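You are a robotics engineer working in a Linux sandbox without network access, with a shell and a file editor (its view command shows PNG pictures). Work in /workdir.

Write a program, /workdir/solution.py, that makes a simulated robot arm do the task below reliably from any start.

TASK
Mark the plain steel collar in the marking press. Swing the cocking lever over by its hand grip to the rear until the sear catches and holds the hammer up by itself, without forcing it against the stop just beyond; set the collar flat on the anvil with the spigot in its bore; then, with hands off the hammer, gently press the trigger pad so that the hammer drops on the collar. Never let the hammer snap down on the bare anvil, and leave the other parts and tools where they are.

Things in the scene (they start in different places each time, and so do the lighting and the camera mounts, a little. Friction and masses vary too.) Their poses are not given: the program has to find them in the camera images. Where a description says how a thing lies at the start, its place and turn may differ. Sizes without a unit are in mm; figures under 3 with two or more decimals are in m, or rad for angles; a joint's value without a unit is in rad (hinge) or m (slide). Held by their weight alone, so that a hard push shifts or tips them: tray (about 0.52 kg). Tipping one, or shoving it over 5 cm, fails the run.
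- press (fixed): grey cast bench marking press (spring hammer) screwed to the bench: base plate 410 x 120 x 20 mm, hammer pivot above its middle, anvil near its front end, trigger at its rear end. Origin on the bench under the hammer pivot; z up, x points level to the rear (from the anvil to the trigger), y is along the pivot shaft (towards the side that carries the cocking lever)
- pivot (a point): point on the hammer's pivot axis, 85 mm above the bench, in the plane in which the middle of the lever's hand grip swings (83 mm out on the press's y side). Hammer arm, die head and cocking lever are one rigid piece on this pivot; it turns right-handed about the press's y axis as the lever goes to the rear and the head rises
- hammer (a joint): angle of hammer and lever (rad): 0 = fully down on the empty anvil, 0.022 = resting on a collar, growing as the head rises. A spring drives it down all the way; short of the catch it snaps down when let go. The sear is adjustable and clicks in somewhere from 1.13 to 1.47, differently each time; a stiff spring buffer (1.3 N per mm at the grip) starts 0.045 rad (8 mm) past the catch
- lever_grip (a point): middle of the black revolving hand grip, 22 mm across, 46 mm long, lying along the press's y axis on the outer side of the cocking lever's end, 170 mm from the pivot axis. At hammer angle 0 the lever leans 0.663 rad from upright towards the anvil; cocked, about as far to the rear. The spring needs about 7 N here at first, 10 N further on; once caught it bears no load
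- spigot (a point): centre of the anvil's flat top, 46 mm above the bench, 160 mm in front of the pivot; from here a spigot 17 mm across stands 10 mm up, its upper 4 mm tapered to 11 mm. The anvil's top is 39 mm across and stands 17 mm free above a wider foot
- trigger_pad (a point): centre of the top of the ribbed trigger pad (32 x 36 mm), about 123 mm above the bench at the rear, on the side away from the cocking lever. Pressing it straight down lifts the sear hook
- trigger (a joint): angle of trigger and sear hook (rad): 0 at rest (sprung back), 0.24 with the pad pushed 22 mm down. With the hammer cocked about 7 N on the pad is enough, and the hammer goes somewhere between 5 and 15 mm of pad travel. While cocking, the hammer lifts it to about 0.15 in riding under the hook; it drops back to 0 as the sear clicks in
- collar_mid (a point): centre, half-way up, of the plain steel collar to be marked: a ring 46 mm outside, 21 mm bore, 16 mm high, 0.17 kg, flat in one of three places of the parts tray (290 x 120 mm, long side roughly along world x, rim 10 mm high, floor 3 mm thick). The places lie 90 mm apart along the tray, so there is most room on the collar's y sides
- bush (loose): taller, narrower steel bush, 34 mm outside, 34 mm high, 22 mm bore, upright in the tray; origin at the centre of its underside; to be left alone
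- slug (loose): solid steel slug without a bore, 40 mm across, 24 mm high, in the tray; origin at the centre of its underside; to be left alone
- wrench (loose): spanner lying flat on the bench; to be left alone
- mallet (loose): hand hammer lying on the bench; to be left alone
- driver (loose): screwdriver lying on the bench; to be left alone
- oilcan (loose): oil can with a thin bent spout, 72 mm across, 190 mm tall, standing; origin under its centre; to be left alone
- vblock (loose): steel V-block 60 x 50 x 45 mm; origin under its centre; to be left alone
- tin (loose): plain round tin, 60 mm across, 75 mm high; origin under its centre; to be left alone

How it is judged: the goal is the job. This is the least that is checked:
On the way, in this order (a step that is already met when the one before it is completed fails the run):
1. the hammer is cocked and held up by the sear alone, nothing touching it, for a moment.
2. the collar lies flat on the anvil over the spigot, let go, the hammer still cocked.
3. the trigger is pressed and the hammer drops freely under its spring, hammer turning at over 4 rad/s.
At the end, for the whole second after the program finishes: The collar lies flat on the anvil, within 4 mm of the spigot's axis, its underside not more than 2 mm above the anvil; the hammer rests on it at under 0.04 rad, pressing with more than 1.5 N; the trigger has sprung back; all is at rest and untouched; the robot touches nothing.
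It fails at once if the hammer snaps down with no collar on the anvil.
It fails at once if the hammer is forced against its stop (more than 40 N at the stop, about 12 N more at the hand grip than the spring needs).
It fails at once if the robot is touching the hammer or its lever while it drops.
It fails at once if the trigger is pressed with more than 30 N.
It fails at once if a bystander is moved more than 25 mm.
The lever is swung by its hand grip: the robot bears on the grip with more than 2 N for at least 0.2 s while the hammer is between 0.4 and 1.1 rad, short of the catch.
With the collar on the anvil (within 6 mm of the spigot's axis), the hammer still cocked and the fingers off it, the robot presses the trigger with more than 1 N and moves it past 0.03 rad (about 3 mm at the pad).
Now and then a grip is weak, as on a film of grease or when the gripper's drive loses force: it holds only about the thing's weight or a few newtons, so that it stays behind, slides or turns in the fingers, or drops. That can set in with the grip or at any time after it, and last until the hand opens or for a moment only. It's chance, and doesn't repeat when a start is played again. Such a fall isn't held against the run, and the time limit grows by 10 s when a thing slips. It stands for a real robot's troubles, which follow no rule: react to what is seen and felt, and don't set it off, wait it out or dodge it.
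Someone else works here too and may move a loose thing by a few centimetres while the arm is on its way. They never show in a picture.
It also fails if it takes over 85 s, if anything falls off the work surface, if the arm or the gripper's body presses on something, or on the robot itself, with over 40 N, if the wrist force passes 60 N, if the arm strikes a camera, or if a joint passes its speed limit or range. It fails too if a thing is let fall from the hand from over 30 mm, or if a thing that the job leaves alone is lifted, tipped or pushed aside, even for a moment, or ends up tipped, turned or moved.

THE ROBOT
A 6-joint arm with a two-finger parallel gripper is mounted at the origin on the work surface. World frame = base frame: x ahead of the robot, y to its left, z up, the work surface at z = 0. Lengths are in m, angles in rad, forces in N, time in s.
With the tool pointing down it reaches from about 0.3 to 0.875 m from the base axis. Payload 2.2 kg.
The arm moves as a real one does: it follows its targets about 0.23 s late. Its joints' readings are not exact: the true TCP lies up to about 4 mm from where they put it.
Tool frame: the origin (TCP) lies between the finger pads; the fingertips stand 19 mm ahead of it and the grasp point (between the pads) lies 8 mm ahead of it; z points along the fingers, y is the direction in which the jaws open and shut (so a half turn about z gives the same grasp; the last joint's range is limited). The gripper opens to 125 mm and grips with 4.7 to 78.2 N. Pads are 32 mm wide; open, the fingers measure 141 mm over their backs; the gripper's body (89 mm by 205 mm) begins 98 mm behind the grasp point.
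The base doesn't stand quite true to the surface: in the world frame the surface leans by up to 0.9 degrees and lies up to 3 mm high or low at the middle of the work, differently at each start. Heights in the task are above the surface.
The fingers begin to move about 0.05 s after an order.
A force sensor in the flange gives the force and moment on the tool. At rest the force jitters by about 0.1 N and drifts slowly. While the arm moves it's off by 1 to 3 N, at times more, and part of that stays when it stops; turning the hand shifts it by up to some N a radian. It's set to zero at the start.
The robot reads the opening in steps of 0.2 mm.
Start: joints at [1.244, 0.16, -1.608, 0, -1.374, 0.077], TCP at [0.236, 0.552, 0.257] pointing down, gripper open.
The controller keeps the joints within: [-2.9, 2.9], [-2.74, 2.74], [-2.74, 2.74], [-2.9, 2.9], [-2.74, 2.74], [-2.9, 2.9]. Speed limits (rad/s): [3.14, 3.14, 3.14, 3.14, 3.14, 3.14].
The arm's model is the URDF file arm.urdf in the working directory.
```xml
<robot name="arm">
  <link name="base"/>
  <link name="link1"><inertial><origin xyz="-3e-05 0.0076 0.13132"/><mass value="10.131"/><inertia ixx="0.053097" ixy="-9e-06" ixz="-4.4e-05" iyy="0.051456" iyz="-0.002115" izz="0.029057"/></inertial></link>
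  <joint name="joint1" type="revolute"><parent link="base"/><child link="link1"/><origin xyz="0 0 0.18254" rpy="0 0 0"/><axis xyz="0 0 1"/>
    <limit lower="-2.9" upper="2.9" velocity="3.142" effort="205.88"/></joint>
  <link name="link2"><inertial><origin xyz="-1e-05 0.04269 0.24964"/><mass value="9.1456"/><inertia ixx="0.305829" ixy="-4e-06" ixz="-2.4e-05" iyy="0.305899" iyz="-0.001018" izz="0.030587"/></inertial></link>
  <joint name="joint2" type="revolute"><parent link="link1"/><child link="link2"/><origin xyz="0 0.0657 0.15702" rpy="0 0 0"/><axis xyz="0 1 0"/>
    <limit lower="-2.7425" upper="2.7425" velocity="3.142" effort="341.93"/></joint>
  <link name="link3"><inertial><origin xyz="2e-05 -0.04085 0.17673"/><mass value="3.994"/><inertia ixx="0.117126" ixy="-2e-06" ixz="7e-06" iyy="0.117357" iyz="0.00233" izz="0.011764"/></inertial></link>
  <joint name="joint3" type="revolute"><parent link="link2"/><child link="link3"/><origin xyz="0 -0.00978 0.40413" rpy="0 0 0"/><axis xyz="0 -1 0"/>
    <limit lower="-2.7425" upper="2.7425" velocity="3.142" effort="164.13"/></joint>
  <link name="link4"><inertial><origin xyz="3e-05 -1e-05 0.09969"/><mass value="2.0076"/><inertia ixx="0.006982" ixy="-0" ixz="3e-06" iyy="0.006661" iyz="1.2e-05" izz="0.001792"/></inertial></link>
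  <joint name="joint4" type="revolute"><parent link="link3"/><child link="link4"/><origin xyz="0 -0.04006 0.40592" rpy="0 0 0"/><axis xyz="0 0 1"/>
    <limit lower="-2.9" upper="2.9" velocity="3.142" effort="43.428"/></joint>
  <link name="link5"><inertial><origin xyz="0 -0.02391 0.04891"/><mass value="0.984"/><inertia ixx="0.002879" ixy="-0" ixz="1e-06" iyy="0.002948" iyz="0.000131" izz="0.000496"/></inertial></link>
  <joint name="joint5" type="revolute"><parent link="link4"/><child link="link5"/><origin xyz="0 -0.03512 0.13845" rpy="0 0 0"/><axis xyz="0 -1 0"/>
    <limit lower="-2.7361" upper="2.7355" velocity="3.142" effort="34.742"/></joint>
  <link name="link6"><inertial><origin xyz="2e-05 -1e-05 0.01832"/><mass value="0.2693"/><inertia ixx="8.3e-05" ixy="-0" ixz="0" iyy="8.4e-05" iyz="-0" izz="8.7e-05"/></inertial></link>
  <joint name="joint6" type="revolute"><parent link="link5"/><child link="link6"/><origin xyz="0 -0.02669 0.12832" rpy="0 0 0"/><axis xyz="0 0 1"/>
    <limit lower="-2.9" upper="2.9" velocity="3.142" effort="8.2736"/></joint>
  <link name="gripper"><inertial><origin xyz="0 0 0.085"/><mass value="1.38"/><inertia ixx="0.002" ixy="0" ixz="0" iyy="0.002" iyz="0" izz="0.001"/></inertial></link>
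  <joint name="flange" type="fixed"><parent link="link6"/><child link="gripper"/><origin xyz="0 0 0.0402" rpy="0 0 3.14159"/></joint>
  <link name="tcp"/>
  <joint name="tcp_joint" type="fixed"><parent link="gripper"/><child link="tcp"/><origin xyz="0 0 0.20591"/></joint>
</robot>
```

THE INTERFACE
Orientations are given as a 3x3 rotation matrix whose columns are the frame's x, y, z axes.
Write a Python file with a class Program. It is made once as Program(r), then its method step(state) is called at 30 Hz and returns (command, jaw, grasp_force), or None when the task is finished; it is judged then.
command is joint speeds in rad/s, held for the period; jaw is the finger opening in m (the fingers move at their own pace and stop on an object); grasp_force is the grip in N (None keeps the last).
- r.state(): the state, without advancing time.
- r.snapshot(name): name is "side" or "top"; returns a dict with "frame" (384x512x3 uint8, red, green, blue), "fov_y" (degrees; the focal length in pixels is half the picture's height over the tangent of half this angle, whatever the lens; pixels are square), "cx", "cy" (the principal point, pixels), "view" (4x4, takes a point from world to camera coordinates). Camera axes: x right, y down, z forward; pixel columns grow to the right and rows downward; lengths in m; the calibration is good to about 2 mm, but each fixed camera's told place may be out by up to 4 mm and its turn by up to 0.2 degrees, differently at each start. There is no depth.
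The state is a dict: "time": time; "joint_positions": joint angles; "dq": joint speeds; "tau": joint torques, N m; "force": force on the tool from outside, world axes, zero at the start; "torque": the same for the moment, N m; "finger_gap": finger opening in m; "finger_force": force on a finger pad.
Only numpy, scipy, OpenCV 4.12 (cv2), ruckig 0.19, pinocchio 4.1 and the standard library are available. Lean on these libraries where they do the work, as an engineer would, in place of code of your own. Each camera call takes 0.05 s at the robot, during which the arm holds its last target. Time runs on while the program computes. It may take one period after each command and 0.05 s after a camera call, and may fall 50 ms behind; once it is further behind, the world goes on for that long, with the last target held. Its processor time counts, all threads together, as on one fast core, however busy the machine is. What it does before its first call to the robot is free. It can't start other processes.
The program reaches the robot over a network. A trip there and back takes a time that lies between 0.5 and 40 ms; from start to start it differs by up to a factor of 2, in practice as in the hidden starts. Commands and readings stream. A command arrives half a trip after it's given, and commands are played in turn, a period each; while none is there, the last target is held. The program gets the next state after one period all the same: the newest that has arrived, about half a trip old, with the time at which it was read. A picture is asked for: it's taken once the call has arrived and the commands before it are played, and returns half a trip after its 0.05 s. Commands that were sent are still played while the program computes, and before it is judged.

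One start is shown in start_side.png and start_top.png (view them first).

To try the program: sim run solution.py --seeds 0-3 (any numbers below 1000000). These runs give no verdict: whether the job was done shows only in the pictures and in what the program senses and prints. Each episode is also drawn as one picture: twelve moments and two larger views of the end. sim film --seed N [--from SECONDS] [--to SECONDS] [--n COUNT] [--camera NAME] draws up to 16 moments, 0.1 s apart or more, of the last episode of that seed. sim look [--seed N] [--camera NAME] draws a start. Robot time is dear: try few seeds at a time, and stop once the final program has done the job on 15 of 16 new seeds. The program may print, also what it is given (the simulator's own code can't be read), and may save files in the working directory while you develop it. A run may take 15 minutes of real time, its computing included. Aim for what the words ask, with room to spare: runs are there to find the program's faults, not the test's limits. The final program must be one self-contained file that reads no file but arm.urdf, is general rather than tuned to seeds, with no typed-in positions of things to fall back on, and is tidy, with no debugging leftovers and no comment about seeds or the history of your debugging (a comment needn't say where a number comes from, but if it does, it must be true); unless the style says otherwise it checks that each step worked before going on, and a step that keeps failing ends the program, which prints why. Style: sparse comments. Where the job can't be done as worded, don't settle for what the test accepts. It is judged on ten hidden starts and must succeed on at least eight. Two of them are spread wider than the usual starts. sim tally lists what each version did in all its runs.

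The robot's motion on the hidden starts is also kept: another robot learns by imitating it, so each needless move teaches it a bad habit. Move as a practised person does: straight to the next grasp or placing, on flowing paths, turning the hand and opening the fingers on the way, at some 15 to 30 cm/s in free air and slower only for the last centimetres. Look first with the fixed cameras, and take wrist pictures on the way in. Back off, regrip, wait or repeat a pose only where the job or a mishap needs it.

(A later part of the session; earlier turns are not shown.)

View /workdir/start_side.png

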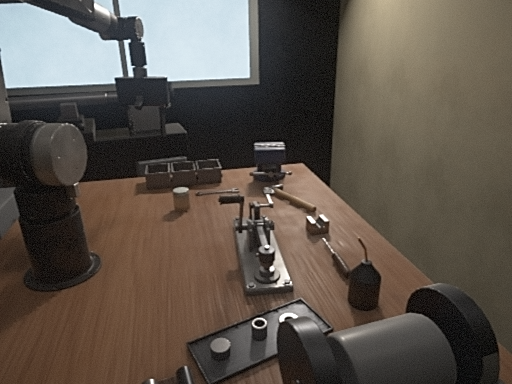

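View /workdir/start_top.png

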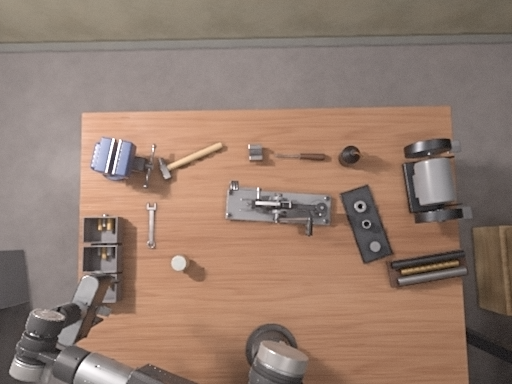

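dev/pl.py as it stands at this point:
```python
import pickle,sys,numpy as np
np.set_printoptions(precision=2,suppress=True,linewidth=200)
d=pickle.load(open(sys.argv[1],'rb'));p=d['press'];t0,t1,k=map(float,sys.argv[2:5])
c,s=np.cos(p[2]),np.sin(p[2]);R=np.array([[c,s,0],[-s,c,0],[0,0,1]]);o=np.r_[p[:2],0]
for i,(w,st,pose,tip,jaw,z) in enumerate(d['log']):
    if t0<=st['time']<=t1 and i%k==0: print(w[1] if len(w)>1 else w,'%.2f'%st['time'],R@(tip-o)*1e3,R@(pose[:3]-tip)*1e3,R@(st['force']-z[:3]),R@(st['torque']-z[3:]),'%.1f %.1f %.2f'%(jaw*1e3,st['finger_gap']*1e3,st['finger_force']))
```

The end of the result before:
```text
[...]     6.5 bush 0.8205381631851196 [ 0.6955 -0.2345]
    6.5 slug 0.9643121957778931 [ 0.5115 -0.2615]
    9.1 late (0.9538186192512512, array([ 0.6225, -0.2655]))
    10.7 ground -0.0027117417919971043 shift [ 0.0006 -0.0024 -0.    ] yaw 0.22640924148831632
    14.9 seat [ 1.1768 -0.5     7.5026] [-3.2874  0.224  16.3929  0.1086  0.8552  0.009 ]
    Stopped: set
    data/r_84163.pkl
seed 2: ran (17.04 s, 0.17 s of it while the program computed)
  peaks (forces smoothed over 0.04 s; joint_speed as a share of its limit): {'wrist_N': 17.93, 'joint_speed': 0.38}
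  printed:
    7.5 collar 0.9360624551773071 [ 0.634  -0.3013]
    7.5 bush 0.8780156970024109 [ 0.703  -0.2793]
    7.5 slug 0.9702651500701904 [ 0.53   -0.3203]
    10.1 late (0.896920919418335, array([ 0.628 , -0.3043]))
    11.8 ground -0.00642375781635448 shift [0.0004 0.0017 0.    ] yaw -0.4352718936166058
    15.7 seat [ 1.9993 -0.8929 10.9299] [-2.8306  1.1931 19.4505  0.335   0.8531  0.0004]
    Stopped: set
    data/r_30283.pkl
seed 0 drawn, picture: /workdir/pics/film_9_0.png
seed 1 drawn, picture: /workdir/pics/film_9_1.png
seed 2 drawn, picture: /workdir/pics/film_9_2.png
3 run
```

View /workdir/pics/film_9_0.png

```bash
cd /workdir; python3 dev/pl.py data/r_65211.pkl 3.3 4.6 2; python3 dev/pl.py data/r_65211.pkl 7.0 8.3 2;  python3 dev/pl.py data/r_65211.pkl 12 13.9 1; python3 dev/pl.py data/r_65211.pkl 15.5 17.8 2;python3 dev/pl.py data/r_65211.pkl 20.2 22.5 2
```

```bash
cd /workdir; python3 dev/pl.py data/r_84163.pkl 10.4 12 1; python3 dev/pl.py data/r_84163.pkl 13.5 15 1; echo; python3 dev/pl.py data/r_30283.pkl 11.6 13 1;python3 dev/pl.py data/r_30283.pkl 14.7 16 1
```

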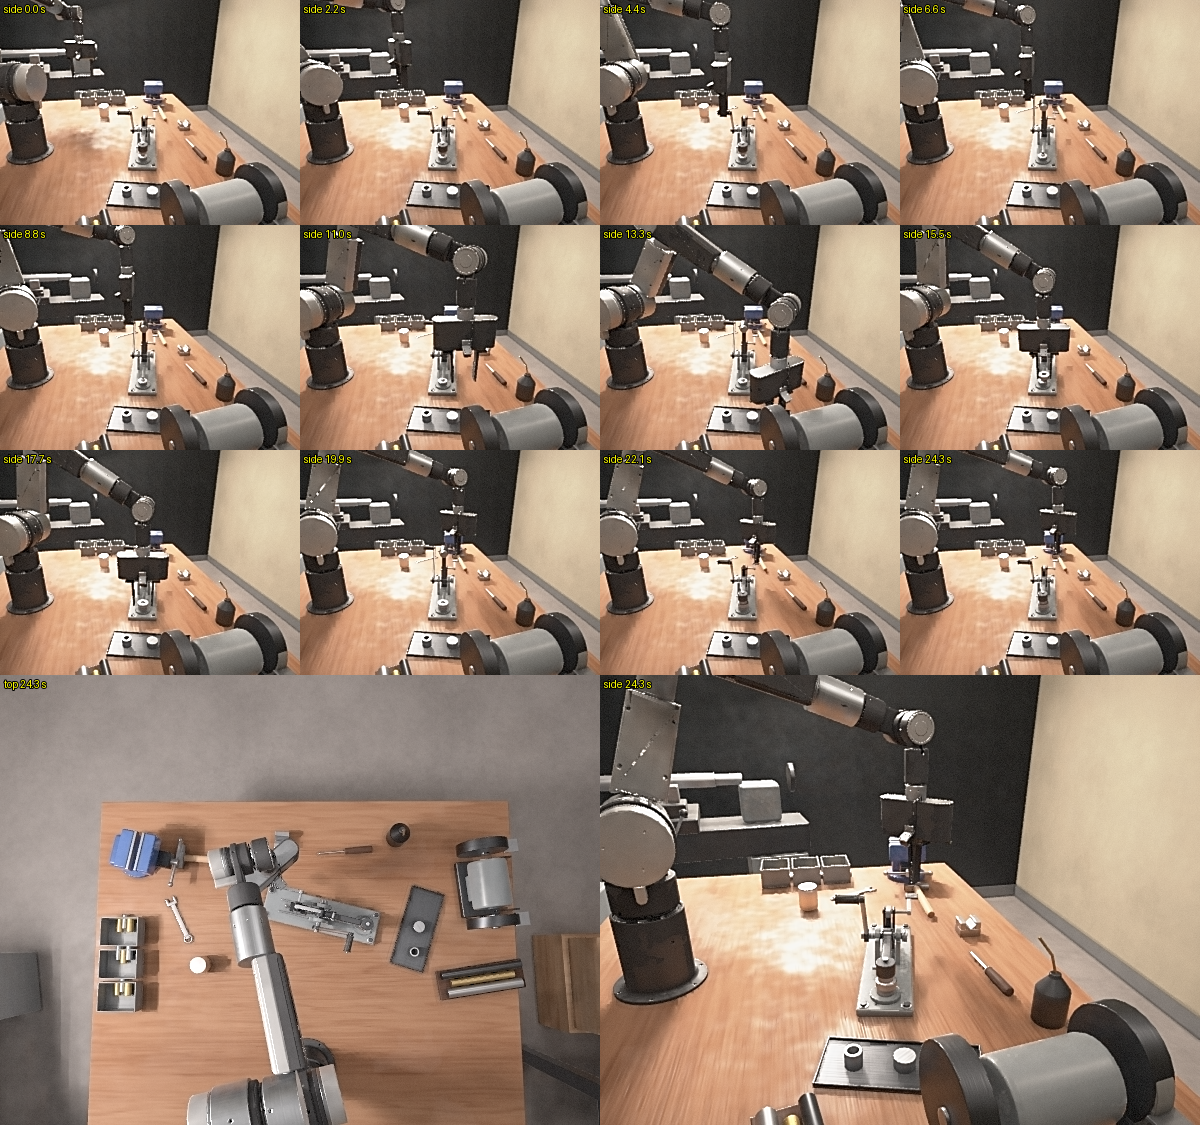

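```text
cock:340 3.31 [-93.2   94.08 259.97] [-11.43  -7.08 -42.82] [-7.4  -9.01  0.02] [-0.28  0.33 -0.08] 56.0 55.9 0.00
cock:340 3.38 [-98.46  90.41 249.93] [ -6.17  -3.41 -39.73] [-7.51 -8.14  0.14] [-0.35  0.31 -0.09] 56.0 55.9 0.00
cock:340 3.44 [-101.51   89.49  238.39] [ -3.12  -2.49 -32.47] [-6.44 -7.8   0.24] [-0.29  0.29 -0.08] 56.0 55.9 0.00
cock:340 3.51 [-103.19   89.17  228.01] [ -1.44  -2.17 -23.48] [-5.63 -8.2  -1.7 ] [-0.28  0.27 -0.08] 56.0 55.9 0.00
cock:340 3.58 [-103.92   88.62  219.65] [ -0.72  -1.62 -15.67] [-6.42 -8.14 -1.13] [-0.29  0.25 -0.08] 56.0 55.9 0.00
cock:341 3.64 [-104.21   88.23  213.52] [-0.42 -1.23 -9.54] [-6.44 -7.34 -2.15] [-0.28  0.24 -0.09] 56.0 55.9 0.00
cock:345 3.71 [-104.32   87.7   209.73] [-0.31 -0.7  -5.74] [-0.05 -0.33  0.45] [-0. -0. -0.] 40.0 55.9 0.00
cock:345 3.77 [-104.36   87.16  207.6 ] [-0.27 -0.16 -3.61] [ 0.22 -0.41  1.02] [-0.01 -0.01 -0.  ] 40.0 55.6 0.00
cock:346 3.84 [-104.41   86.77  206.43] [ 2.    0.23 -2.44] [ 0.32 -0.44  1.09] [-0.    0.01  0.  ] 40.0 45.9 0.00
cock:346 3.91 [-104.46   86.57  205.71] [ 4.71  0.43 -1.73] [ 0.52 -0.51  0.94] [-0.    0.01  0.  ] 40.0 41.4 0.00
cock:346 3.98 [-104.42   86.53  205.22] [ 7.34  0.47 -1.23] [ 0.27 -0.28  1.26] [0.   0.   0.01] 40.0 40.4 0.00
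cock:346 4.04 [-103.88   86.6   204.85] [ 9.47  0.4  -0.87] [-0.05 -0.22  1.52] [ 0.    0.06 -0.  ] 40.0 40.1 0.00
cock:346 4.11 [-102.05   86.65  204.59] [10.31  0.35 -0.61] [ 0.22 -0.48  1.37] [-0.    0.02  0.01] 40.0 40.1 0.00
cock:346 4.17 [-99.74  86.64 204.42] [10.66  0.36 -0.44] [-0.22 -0.4   1.29] [-0.    0.01  0.  ] 40.0 40.1 0.00
cock:346 4.24 [-97.11  86.69 204.24] [10.7   0.31 -0.26] [-0.17 -0.61  1.51] [-0.01  0.01 -0.  ] 40.0 40.1 0.00
cock:346 4.31 [-94.38  86.73 204.1 ] [10.64  0.27 -0.11] [ 0.21 -0.56  0.44] [-0.01  0.01  0.  ] 40.0 40.1 0.00
cock:362 4.38 [-94.13  86.76 204.23] [13.75  0.24  3.89] [-7.17 -0.1   0.75] [0.01 1.85 0.02] 40.0 40.1 3.66
cock:362 4.44 [-93.91  86.78 204.39] [19.02  0.22 10.5 ] [-12.68  -0.23   0.82] [0.02 3.12 0.01] 40.0 40.1 6.05
cock:362 4.51 [-91.68  86.8  204.53] [25.76  0.2  15.77] [-12.31  -0.82   0.87] [-0.07  3.04  0.02] 40.0 40.1 6.01
cock:362 4.58 [-88.23  86.86 205.7 ] [33.11  0.14 19.83] [-11.8   -2.5   -0.68] [-0.56  2.95  0.07] 40.0 40.1 5.87
cock:362 7.04 [113.53  88.49 199.51] [13.45 -1.49 -2.97] [-12.46  -1.65   1.51] [-0.37  3.04  0.05] 40.0 40.1 6.24
cock:362 7.11 [115.08  88.51 198.25] [13.38 -1.51 -3.05] [-11.84  -1.09   1.53] [-0.35  3.02  0.06] 40.0 40.1 6.21
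cock:362 7.17 [116.63  88.53 196.97] [13.3  -1.53 -3.13] [-11.76  -1.03   1.52] [-0.33  3.    0.04] 40.0 40.1 6.17
cock:362 7.24 [118.17  88.54 195.69] [13.21 -1.54 -3.23] [-11.52  -1.58   0.82] [-0.3   2.97  0.04] 40.0 40.1 6.12
cock:362 7.31 [119.71  88.56 194.39] [13.1  -1.56 -3.33] [-11.8   -1.51   1.17] [-0.27  2.95  0.04] 40.0 40.1 6.04
cock:362 7.38 [121.26  88.58 193.08] [12.97 -1.58 -3.43] [-11.56  -1.52   1.12] [-0.22  2.9   0.03] 40.0 40.1 5.95
cock:362 7.44 [122.9   88.59 191.75] [12.72 -1.59 -3.54] [-10.8   -0.33   0.76] [-0.15  2.75  0.02] 40.0 40.1 5.59
cock:362 7.51 [123.84  88.62 190.49] [13.17 -1.62 -3.71] [-12.93  -0.92   1.09] [-0.24  3.23  0.03] 40.0 40.1 6.63
cock:362 7.58 [125.02  88.64 189.03] [13.35 -1.64 -3.72] [-13.16  -1.58   0.2 ] [-0.29  3.33  0.04] 40.0 40.1 6.87
cock:362 7.64 [126.47  88.65 187.7 ] [13.25 -1.65 -3.86] [-13.38  -0.94   0.55] [-0.18  3.31  0.03] 40.0 40.1 6.85
cock:362 7.71 [127.79  88.67 186.36] [13.26 -1.67 -4.01] [-13.26  -0.58   0.62] [-0.17  3.37  0.03] 40.0 40.1 6.97
cock:362 7.78 [129.1   88.68 184.95] [13.26 -1.68 -4.12] [-13.59  -0.63   0.4 ] [-0.13  3.43  0.03] 40.0 40.1 7.13
cock:362 7.84 [129.61  88.72 183.53] [14.06 -1.72 -4.21] [-16.62  -1.54  -0.45] [-0.28  4.09  0.05] 40.0 40.2 8.60
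cock:367 7.91 [130.01  88.76 181.83] [-0.32 -0.01  0.82] [-17.49  -1.37   0.29] [-0.33  4.36  0.06] 53.0 40.2 8.97
cock:367 7.97 [132.13  88.75 180.61] [-2.43 -0.    2.04] [-12.83   0.29   1.23] [0.05 3.22 0.02] 59.0 44.8 6.95
cock:367 8.04 [132.73  88.77 180.12] [-3.03 -0.03  2.52] [-8.65 -0.98  0.95] [-0.25  2.42  0.04] 65.0 53.1 5.66
pick:423 8.11 [132.88  88.6  180.41] [-3.2   0.15  3.12] [ 1.1  -0.85  0.38] [-0.06 -0.16 -0.03] 71.0 59.6 0.00
pick:423 8.29 [132.03  88.77 181.94] [-2.48 -0.02  6.04] [ 0.56 -0.28  0.87] [ 0.01  0.01 -0.  ] 71.0 68.1 0.00
pick:427 12.03 [-353.18 -117.68   12.47] [ 0.98  0.67 -7.72] [ 3.28 12.34  0.78] [ 0.45 -0.11  0.1 ] 68.0 68.0 0.00
pick:427 12.06 [-353.25 -117.75   11.55] [ 1.06  0.74 -7.47] [ 4.1  12.46  0.83] [ 0.45 -0.12  0.1 ] 68.0 68.0 0.00
pick:427 12.09 [-353.23 -117.75   10.62] [ 1.04  0.74 -7.2 ] [ 4.08 12.05  1.26] [ 0.45 -0.12  0.1 ] 68.0 68.0 0.00
pick:427 12.12 [-353.15 -117.71    9.69] [ 0.96  0.7  -6.93] [ 3.69 12.01  1.23] [ 0.45 -0.13  0.09] 68.0 68.0 0.00
pick:427 12.16 [-353.09 -117.63    8.76] [ 0.89  0.62 -6.68] [ 4.22 12.42  0.83] [ 0.46 -0.14  0.09] 68.0 68.0 0.00
pick:427 12.19 [-353.08 -117.53    7.87] [ 0.88  0.52 -6.45] [ 3.69 12.43  1.04] [ 0.45 -0.13  0.1 ] 68.0 68.0 0.00
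pick:427 12.22 [-353.1  -117.43    7.  ] [ 0.9   0.42 -6.24] [ 3.97 12.76  1.4 ] [ 0.46 -0.13  0.08] 68.0 68.0 0.00
pick:427 12.26 [-353.09 -117.35    6.16] [ 0.9   0.34 -6.07] [ 4.48 12.77  1.25] [ 0.47 -0.13  0.09] 68.0 68.0 0.00
pick:427 12.29 [-353.05 -117.3     5.34] [ 0.86  0.29 -5.92] [ 4.04 12.85  1.  ] [ 0.47 -0.14  0.09] 68.0 68.0 0.00
pick:427 12.32 [-352.99 -117.26    4.55] [ 0.8   0.25 -5.8 ] [ 4.36 12.86  1.29] [ 0.47 -0.14  0.09] 68.0 68.0 0.00
pick:427 12.36 [-352.97 -117.23    3.79] [ 0.78  0.22 -5.7 ] [ 4.44 12.43  0.94] [ 0.47 -0.13  0.09] 68.0 68.0 0.00
pick:427 12.39 [-352.98 -117.19    3.04] [ 0.79  0.18 -5.62] [ 4.14 12.97  1.15] [ 0.47 -0.13  0.09] 68.0 68.0 0.00
pick:427 12.43 [-353.   -117.15    2.3 ] [ 0.81  0.14 -5.55] [ 4.24 12.95  1.01] [ 0.47 -0.13  0.1 ] 68.0 68.0 0.00
pick:427 12.46 [-353.   -117.12    1.57] [ 0.81  0.1  -5.48] [ 4.1  13.13  1.42] [ 0.46 -0.13  0.09] 68.0 68.0 0.00
pick:427 12.49 [-352.97 -117.1     0.85] [ 0.78  0.09 -5.43] [ 4.46 12.72  1.45] [ 0.45 -0.13  0.1 ] 68.0 68.0 0.00
pick:427 12.53 [-352.94 -117.09    0.14] [ 0.75  0.08 -5.39] [ 4.44 12.65  1.22] [ 0.45 -0.13  0.09] 68.0 68.0 0.00
pick:427 12.56 [-352.93 -117.07   -0.56] [ 0.74  0.06 -5.35] [ 4.47 12.56  1.27] [ 0.45 -0.13  0.09] 68.0 68.0 0.00
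pick:434 12.59 [-352.94 -117.09   -0.82] [0.75 0.08 2.  ] [ 5.21 14.08  6.49] [ 0.69 -0.51  0.12] 68.0 68.0 2.73
pick:434 12.62 [-353.05 -117.27   -0.85] [0.86 0.25 2.04] [ 4.74 14.07  8.43] [ 0.66 -0.51  0.2 ] 68.0 68.0 3.63
pick:434 12.66 [-353.06 -117.29   -0.86] [0.87 0.28 2.04] [ 5.4  15.21 11.08] [ 1.1  -0.68  0.19] 68.0 68.0 4.33
pick:434 12.69 [-353.06 -117.29   -0.89] [0.87 0.28 2.07] [ 5.1  15.78 13.33] [ 1.06 -0.75  0.19] 68.0 68.0 6.05
pick:434 12.72 [-353.05 -117.28   -0.9 ] [0.86 0.27 2.08] [ 5.2  15.83 13.71] [ 1.04 -0.7   0.18] 68.0 68.0 6.28
pick:434 12.76 [-353.05 -117.29   -0.88] [0.86 0.28 2.06] [ 4.76 15.52 12.23] [ 1.04 -0.62  0.18] 68.0 68.0 5.44
pick:437 12.79 [-353.05 -117.28   -0.86] [0.85 0.27 2.04] [ 4.82 15.04  9.24] [ 0.96 -0.49  0.17] 66.0 68.0 4.01
pick:437 12.82 [-353.04 -117.28   -0.83] [0.85 0.27 2.01] [ 4.43 14.45  7.07] [ 0.86 -0.37  0.16] 64.0 68.0 2.95
pick:437 12.86 [-352.97 -117.35   -0.81] [0.78 0.34 1.99] [ 4.03 14.07  4.92] [ 0.55 -0.45  0.14] 62.0 67.6 1.87
pick:437 12.89 [-352.8  -117.69   -0.76] [0.6  0.68 1.94] [ 4.85 12.42  2.75] [ 0.35 -0.41  0.09] 60.0 66.5 0.83
pick:437 12.93 [-352.74 -117.89   -0.72] [0.55 0.88 1.9 ] [ 3.99 11.66  1.63] [ 0.31 -0.19  0.08] 58.0 65.0 0.26
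pick:437 12.96 [-352.67 -117.64   -0.69] [0.48 0.63 1.87] [ 3.94 11.78  1.76] [ 0.37 -0.16  0.09] 56.0 63.1 0.10
pick:437 12.99 [-352.65 -117.16   -0.64] [0.46 0.15 1.82] [ 3.52 12.39  1.32] [ 0.46 -0.14  0.1 ] 54.0 61.3 0.02
pick:437 13.03 [-352.65 -116.83   -0.56] [ 0.46 -0.18  1.74] [ 3.28 12.39  0.94] [ 0.48 -0.11  0.09] 52.0 59.3 0.00
pick:437 13.06 [-352.6  -116.75   -0.4 ] [ 0.4  -0.26  1.58] [ 3.76 12.44  0.94] [ 0.47 -0.12  0.09] 50.0 57.3 0.00
pick:437 13.09 [-352.51 -116.84   -0.17] [ 0.32 -0.17  1.35] [ 4.12 12.31  1.03] [ 0.45 -0.14  0.09] 48.0 55.3 0.00
pick:437 13.12 [-352.49 -116.85    0.06] [ 0.3  -0.16  1.12] [ 3.82 12.34  0.89] [ 0.55 -0.02  0.09] 46.0 53.3 0.53
pick:437 13.16 [-352.53 -116.81    0.22] [ 0.34 -0.2   0.96] [ 3.7  12.42  1.05] [ 0.49 -0.09  0.08] 44.0 51.3 0.16
pick:437 13.19 [-352.62 -116.73    0.33] [ 0.42 -0.28  0.86] [ 3.75 12.6   0.92] [ 0.5  -0.08  0.08] 42.0 49.3 0.12
pick:437 13.22 [-352.64 -116.68    0.41] [ 0.44 -0.33  0.77] [ 3.25 12.76  0.69] [ 0.53 -0.04  0.09] 40.0 47.3 0.28
pick:437 13.26 [-352.54 -116.73    0.49] [ 0.35 -0.28  0.69] [ 3.72 12.63  0.08] [ 0.44 -0.14  0.1 ] 38.0 45.4 6.49
pick:439 13.29 [-352.44 -116.8     0.5 ] [ 0.25 -0.21  0.68] [ 3.6  12.38 -0.31] [ 0.43 -0.1   0.1 ] 0.0 44.6 50.01
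pick:439 13.32 [-352.36 -116.76    0.49] [ 0.17 -0.25  0.69] [ 3.52 12.44 -0.43] [ 0.44 -0.12  0.1 ] 0.0 44.6 50.00
pick:439 13.36 [-352.39 -116.72    0.51] [ 0.2  -0.29  0.68] [ 3.77 12.64 -0.42] [ 0.46 -0.12  0.1 ] 0.0 44.6 50.00
pick:439 13.39 [-352.4  -116.72    0.52] [ 0.21 -0.29  0.67] [ 3.62 12.18 -0.28] [ 0.44 -0.11  0.09] 0.0 44.6 50.00
pick:439 13.43 [-352.35 -116.65    0.55] [ 0.16 -0.37  0.63] [ 3.77 12.64 -0.19] [ 0.47 -0.12  0.09] 0.0 44.6 50.00
pick:439 13.46 [-352.28 -116.62    0.6 ] [ 0.08 -0.39  0.59] [ 3.91 12.79 -0.27] [ 0.47 -0.14  0.09] 0.0 44.6 50.00
set_down:449 13.49 [-352.25 -116.65    0.64] [ 0.06 -0.36  1.43] [ 3.79 12.97 -0.41] [ 0.46 -0.13  0.09] 0.0 44.6 50.00
set_down:449 13.53 [-352.26 -116.69    0.69] [ 0.07 -0.32  3.16] [ 3.69 12.56 -0.24] [ 0.45 -0.13  0.09] 0.0 44.6 50.00
set_down:449 13.56 [-352.28 -116.7     0.74] [ 0.08 -0.31  5.78] [ 3.6  12.78 -0.2 ] [ 0.46 -0.13  0.09] 0.0 44.6 50.00
set_down:449 13.59 [-352.29 -116.71    0.77] [ 0.09 -0.3   9.3 ] [ 3.76 12.66 -0.46] [ 0.46 -0.13  0.1 ] 0.0 44.6 50.00
set_down:449 13.62 [-352.27 -116.66    0.84] [ 0.07 -0.35 13.68] [ 3.49 12.57 -0.8 ] [ 0.42 -0.11  0.09] 0.0 44.6 50.00
set_down:449 13.66 [-352.17 -116.41    1.05] [-0.02 -0.6  18.8 ] [ 3.46 12.31 -0.86] [ 0.44 -0.12  0.09] 0.0 44.6 50.00
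set_down:449 13.69 [-352.02 -116.01    1.53] [-0.17 -1.   24.54] [ 4.13 12.43 -0.98] [ 0.44 -0.13  0.1 ] 0.0 44.6 50.00
set_down:449 13.72 [-351.87 -115.55    2.47] [-0.32 -1.46 30.72] [ 3.69 13.07 -1.58] [ 0.44 -0.14  0.09] 0.0 44.6 50.00
set_down:449 13.76 [-351.71 -115.07    4.01] [-0.48 -1.94 37.17] [ 3.75 12.41 -1.79] [ 0.45 -0.13  0.09] 0.0 44.6 50.00
set_down:449 13.79 [-351.56 -114.7     6.32] [-0.63 -2.32 43.74] [ 2.87 13.2  -1.52] [ 0.49 -0.15  0.09] 0.0 44.6 50.00
set_down:449 13.82 [-351.51 -114.6     9.56] [-0.68 -2.41 49.39] [ 3.45 13.67 -2.44] [ 0.48 -0.15  0.09] 0.0 44.6 50.00
set_down:449 13.86 [-351.57 -114.77   13.79] [-0.3  -2.05 53.32] [ 3.89 13.67 -2.15] [ 0.47 -0.14  0.09] 0.0 44.6 50.00
set_down:449 13.89 [-351.7  -115.12   19.  ] [ 0.93 -1.03 55.49] [ 3.57 12.83 -2.48] [ 0.46 -0.15  0.09] 0.0 44.6 50.00
set_down:452 15.56 [-159.43   -1.4    62.42] [ 0.91  1.4  -2.24] [ 5.44  8.57 -0.18] [ 0.32 -0.2   0.1 ] 0.0 44.6 50.00
set_down:461 15.62 [-159.29   -1.18   61.75] [ 0.78  1.18 -2.16] [ 0.52 -0.63  0.1 ] [-0.02  0.   -0.01] 0.0 44.6 50.00
set_down:461 15.76 [-159.05   -0.72   60.94] [ 0.54  0.72 -2.53] [ 0.5  -0.71  0.15] [-0.02 -0.02 -0.01] 0.0 44.6 50.00
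set_down:461 15.82 [-158.96   -0.63   60.67] [ 0.44  0.63 -3.46] [ 0.39 -0.16  0.04] [-0.   -0.01 -0.  ] 0.0 44.6 50.00
set_down:461 15.89 [-158.89   -0.69   60.17] [ 0.37  0.69 -4.14] [ 0.41 -0.39  0.19] [-0.02 -0.01 -0.  ] 0.0 44.6 50.00
set_down:461 15.96 [-158.82   -0.57   59.28] [ 0.31  0.57 -4.44] [ 0.6  -0.1   0.05] [-0.02 -0.01 -0.  ] 0.0 44.6 50.00
set_down:461 16.02 [-158.77   -0.36   58.15] [ 0.26  0.36 -4.47] [ 0.04 -0.3   0.33] [-0.01 -0.01  0.  ] 0.0 44.6 50.00
set_down:461 16.09 [-158.74   -0.24   56.97] [ 0.23  0.24 -4.45] [ 0.6  -0.18  0.36] [-0.01 -0.02 -0.  ] 0.0 44.6 50.00
set_down:461 16.16 [-158.73   -0.2    55.8 ] [ 0.21  0.2  -4.48] [0.45 0.07 0.07] [-0.   -0.01  0.  ] 0.0 44.6 50.00
set_down:461 16.23 [-158.68    0.05   54.69] [ 0.17 -0.03 -4.49] [0.56 0.49 1.07] [ 0.21 -0.09 -0.  ] 0.0 44.6 50.00
set_down:461 16.29 [-158.53    0.72   53.57] [ 0.15 -0.4  -4.23] [0.82 1.84 3.13] [ 0.57 -0.25  0.  ] 0.0 44.6 50.00
set_down:461 16.36 [-158.35    1.42   52.45] [ 0.31 -0.37 -3.67] [1.59 3.41 5.29] [ 1.01 -0.46  0.01] 0.0 44.6 50.00
set_down:461 16.43 [-158.16    2.07   51.4 ] [ 0.52 -0.11 -2.88] [2.18 5.64 7.47] [ 1.45 -0.66 -0.  ] 0.0 44.6 50.00
set_down:461 16.49 [-157.93    2.45   49.4 ] [ 0.74  0.34 -1.92] [2.47 3.41 0.26] [ 0.93 -0.54 -0.  ] 0.0 44.6 50.00
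set_down:461 16.56 [-157.86    2.59   48.49] [ 1.11  0.96 -2.15] [1.95 3.61 0.61] [ 0.95 -0.49 -0.01] 0.0 44.6 50.00
set_down:461 16.62 [-157.71    2.55   48.01] [ 1.3   1.8  -2.71] [1.89 3.35 1.15] [ 0.92 -0.39  0.  ] 0.0 44.6 50.00
set_down:461 16.69 [-157.58    2.57   47.03] [ 1.35  2.31 -2.85] [1.27 3.09 0.37] [ 0.66 -0.18 -0.  ] 0.0 44.6 50.00
set_down:461 16.76 [-157.43    2.57   46.45] [ 1.24  2.67 -3.42] [0.6  2.21 0.51] [ 0.5  -0.01  0.01] 0.0 44.6 50.00
set_down:461 16.82 [-157.17    2.59   45.88] [ 0.98  2.82 -3.8 ] [1.03 0.96 3.68] [ 0.3 -0.  -0. ] 0.0 44.6 50.00
set_down:461 16.89 [-157.17    2.58   45.87] [ 0.94  3.18 -4.39] [0.13 1.39 5.95] [ 0.55  0.03 -0.  ] 0.0 44.6 50.00
set_down:461 16.96 [-157.17    2.57   45.83] [ 0.94  3.75 -4.17] [ 0.34  2.34 11.63] [ 0.81 -0.01 -0.01] 0.0 44.6 50.00
set_down:461 17.02 [-157.17    2.57   45.8 ] [ 1.02  4.59 -3.32] [ 0.64  3.12 16.04] [ 1.08 -0.1  -0.02] 0.0 44.6 50.00
set_down:461 17.09 [-157.18    2.56   45.79] [ 1.15  5.59 -2.1 ] [ 0.97  3.22 18.49] [ 1.18 -0.16 -0.03] 0.0 44.6 50.00
set_down:472 17.16 [-157.18    2.57   45.81] [0. 0. 0.] [ 0.93  2.75 17.42] [ 0.99 -0.12 -0.02] 68.0 44.6 50.00
set_down:472 17.23 [-157.18    2.61   45.87] [ 0.01 -0.04 -0.05] [-0.15  1.18 11.55] [0.45 0.08 0.01] 68.0 44.9 14.41
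set_down:472 17.29 [-156.62    4.17   44.32] [-0.56 -1.6   1.49] [0.85 2.11 0.69] [ 0.23 -0.09 -0.  ] 68.0 55.8 0.00
set_down:472 17.36 [-156.93    3.98   44.28] [-0.25 -1.42  1.53] [-0.32  0.53  1.1 ] [ 0.04  0.01 -0.  ] 68.0 65.0 0.00
fire:484 17.43 [-156.83    2.96   44.92] [-0.35 -0.4   1.78] [ 0.23 -0.03  0.97] [-0.03 -0.02 -0.  ] 68.0 67.3 0.00
fire:484 17.49 [-157.01    2.51   45.33] [-0.17  0.06  5.82] [-0.32 -0.07  0.98] [-0.01  0.03  0.  ] 68.0 67.8 0.00
fire:484 17.56 [-156.89    2.39   45.61] [-0.29  0.14 13.54] [0.03 0.15 0.33] [-0.03  0.    0.01] 68.0 68.0 0.00
fire:484 17.62 [-156.83    2.9    46.32] [-0.36 -1.02 24.36] [0.28 0.02 0.01] [-0.02  0.02  0.  ] 68.0 68.0 0.00
fire:484 17.69 [-156.64    3.96   48.59] [-0.59 -4.2  37.05] [ 0.3   1.08 -0.58] [ 0.02 -0.01  0.01] 68.0 68.0 0.00
fire:484 17.76 [-156.64    4.17   54.4 ] [-0.68 -8.85 48.56] [ 0.23  1.09 -0.92] [ 0.02 -0.02 -0.  ] 68.0 68.0 0.00
fire:488 20.22 [177.69 -60.82 135.52] [ 0.79  0.82 -5.21] [-0.28 -4.1   1.62] [-0.17  0.01 -0.03] 0.0 0.5 0.00
fire:488 20.28 [178.06 -60.97 134.8 ] [ 0.42  0.97 -6.16] [-0.54 -4.28  1.86] [-0.16  0.02 -0.02] 0.0 0.5 0.00
fire:488 20.35 [178.35 -61.06 133.83] [ 0.14  1.06 -6.85] [-0.22 -4.32  1.78] [-0.18  0.01 -0.02] 0.0 0.5 0.00
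fire:488 20.42 [178.44 -60.88 132.3 ] [ 0.05  0.88 -6.99] [-0.08 -4.58  1.71] [-0.17  0.02 -0.02] 0.0 0.5 0.00
fire:488 20.48 [178.42 -60.61 130.47] [ 0.07  0.61 -6.82] [-0.24 -4.38  1.59] [-0.18  0.02 -0.03] 0.0 0.5 0.00
fire:488 20.55 [178.41 -60.42 128.63] [ 0.08  0.42 -6.65] [-0.29 -4.52  1.34] [-0.18  0.01 -0.03] 0.0 0.5 0.00
fire:488 20.62 [178.42 -60.34 126.88] [ 0.06  0.34 -6.57] [ 0.12 -4.87  1.24] [-0.18  0.01 -0.04] 0.0 0.5 0.00
fire:488 20.68 [178.44 -60.31 125.17] [ 0.04  0.31 -6.53] [-0.13 -4.99  1.22] [-0.17  0.01 -0.03] 0.0 0.5 0.00
fire:493 20.75 [178.45 -60.3  123.5 ] [ 0.04  0.3  -6.52] [0.19 0.56 1.83] [ 0.01 -0.04  0.  ] 0.0 0.5 1.44
fire:493 20.82 [178.46 -60.36 123.16] [ 0.03  0.36 -7.85] [-0.44  2.28  7.38] [0.59 0.13 0.  ] 0.0 0.5 3.33
fire:493 20.88 [178.56 -60.36 121.99] [-0.08  0.36 -8.34] [-0.26  2.36  8.01] [ 0.67  0.14 -0.02] 0.0 0.5 3.88
fire:493 20.95 [178.71 -60.39 120.27] [-0.23  0.39 -8.29] [0.04 2.8  7.75] [ 0.66  0.09 -0.03] 0.0 0.5 3.80
fire:493 21.02 [178.82 -60.39 118.58] [-0.34  0.39 -8.27] [0.57 2.8  7.5 ] [ 0.65  0.01 -0.03] 0.0 0.5 3.61
fire:493 21.08 [178.93 -60.39 116.74] [-0.45  0.39 -8.09] [0.2  1.73 4.81] [ 0.56 -0.03 -0.03] 0.0 0.5 2.08
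fire:493 21.15 [178.84 -60.63 113.8 ] [-0.36  0.63 -6.82] [ 0.93 -0.45  0.08] [-0.01 -0.05 -0.  ] 0.0 0.5 0.00
fire:493 21.22 [178.62 -60.48 111.84] [-0.14  0.48 -5.98] [-0.12 -0.6   2.99] [0.04 0.03 0.01] 0.0 0.5 1.26
fire:493 21.28 [178.61 -60.48 110.65] [-0.13  0.48 -5.47] [0.54 0.69 3.38] [ 0.12  0.12 -0.  ] 0.0 0.5 1.34
fire:493 21.35 [178.54 -60.45 108.91] [-0.05  0.45 -4.4 ] [-0.27  0.28  2.99] [0.04 0.14 0.01] 0.0 0.5 1.35
fire:494 21.42 [178.45 -60.43 107.5 ] [ 0.03  0.43 -3.  ] [0.12 0.2  3.22] [0.01 0.17 0.  ] 0.0 0.5 1.38
fire:494 21.48 [178.39 -60.41 106.45] [ 0.09  0.41 -1.95] [-0.46  0.18  2.94] [-0.01  0.24  0.  ] 0.0 0.5 1.39
fire:494 21.55 [178.33 -60.41 105.68] [ 0.16  0.41 -1.19] [-0.24  0.61  2.95] [-0.03  0.25  0.  ] 0.0 0.5 1.41
fire:494 21.62 [178.3  -60.4  105.24] [ 0.18  0.4  -0.74] [-0.51 -0.07  2.81] [-0.04  0.31  0.01] 0.0 0.5 1.41
fire:494 21.68 [178.27 -60.41 105.03] [ 0.21  0.41 -0.53] [-0.5  -0.11  2.73] [-0.02  0.31  0.  ] 0.0 0.5 1.41
fire:494 21.75 [178.27 -60.4  104.9 ] [ 0.21  0.4  -0.4 ] [-0.29  0.11  2.82] [-0.02  0.34  0.01] 0.0 0.5 1.41
fire:495 21.82 [178.26 -60.4  104.81] [0.22 0.4  0.58] [-0.57 -0.18  3.03] [-0.    0.32  0.01] 0.0 0.5 1.41
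fire:495 21.88 [178.26 -60.4  104.75] [0.22 0.4  5.08] [-0.77 -0.03  3.42] [-0.02  0.35  0.01] 0.0 0.5 1.41
fire:495 21.95 [178.25 -60.4  104.73] [ 0.23  0.4  13.1 ] [-0.83  0.01  2.94] [-0.02  0.33  0.01] 0.0 0.5 1.41
fire:495 22.02 [178.25 -60.37 104.79] [ 0.24  0.37 23.04] [-0.41 -0.68  2.66] [-0.12  0.29  0.01] 0.0 0.5 1.41
fire:495 22.08 [178.27 -60.12 106.26] [ 0.21  0.12 31.57] [ 0.81 -3.03  1.1 ] [-0.7  -0.2   0.05] 0.0 0.5 1.42
fire:495 22.15 [178.49 -59.87 112.02] [-0.01 -0.13 35.36] [ 1.64 -2.01  0.09] [-0.6  -0.29  0.04] 0.0 0.5 1.27
fire:495 22.22 [178.28 -59.97 120.7 ] [ 0.2  -0.03 33.72] [ 0.1  -1.76  1.17] [-0.44  0.02  0.03] 0.0 0.5 0.95
fire:495 22.28 [177.94 -59.06 129.63] [ 0.54 -0.94 29.15] [-0.55  0.34 -0.36] [ 0.01  0.09 -0.  ] 0.0 0.5 0.00
fire:495 22.35 [178.39 -58.96 138.24] [ 0.1  -1.04 21.99] [ 1.28  0.98 -0.89] [ 0.03 -0.02 -0.  ] 0.0 0.5 0.00
fire:495 22.42 [178.52 -60.05 146.59] [-0.03  0.05 14.23] [-0.11  0.4  -0.03] [-0.02  0.02  0.  ] 0.0 0.5 0.00
fire:496 22.48 [179.06 -60.52 152.77] [-0.58  0.52  8.04] [-0.11  0.59  0.89] [ 0.   -0.02  0.  ] 0.0 0.5 0.00
```

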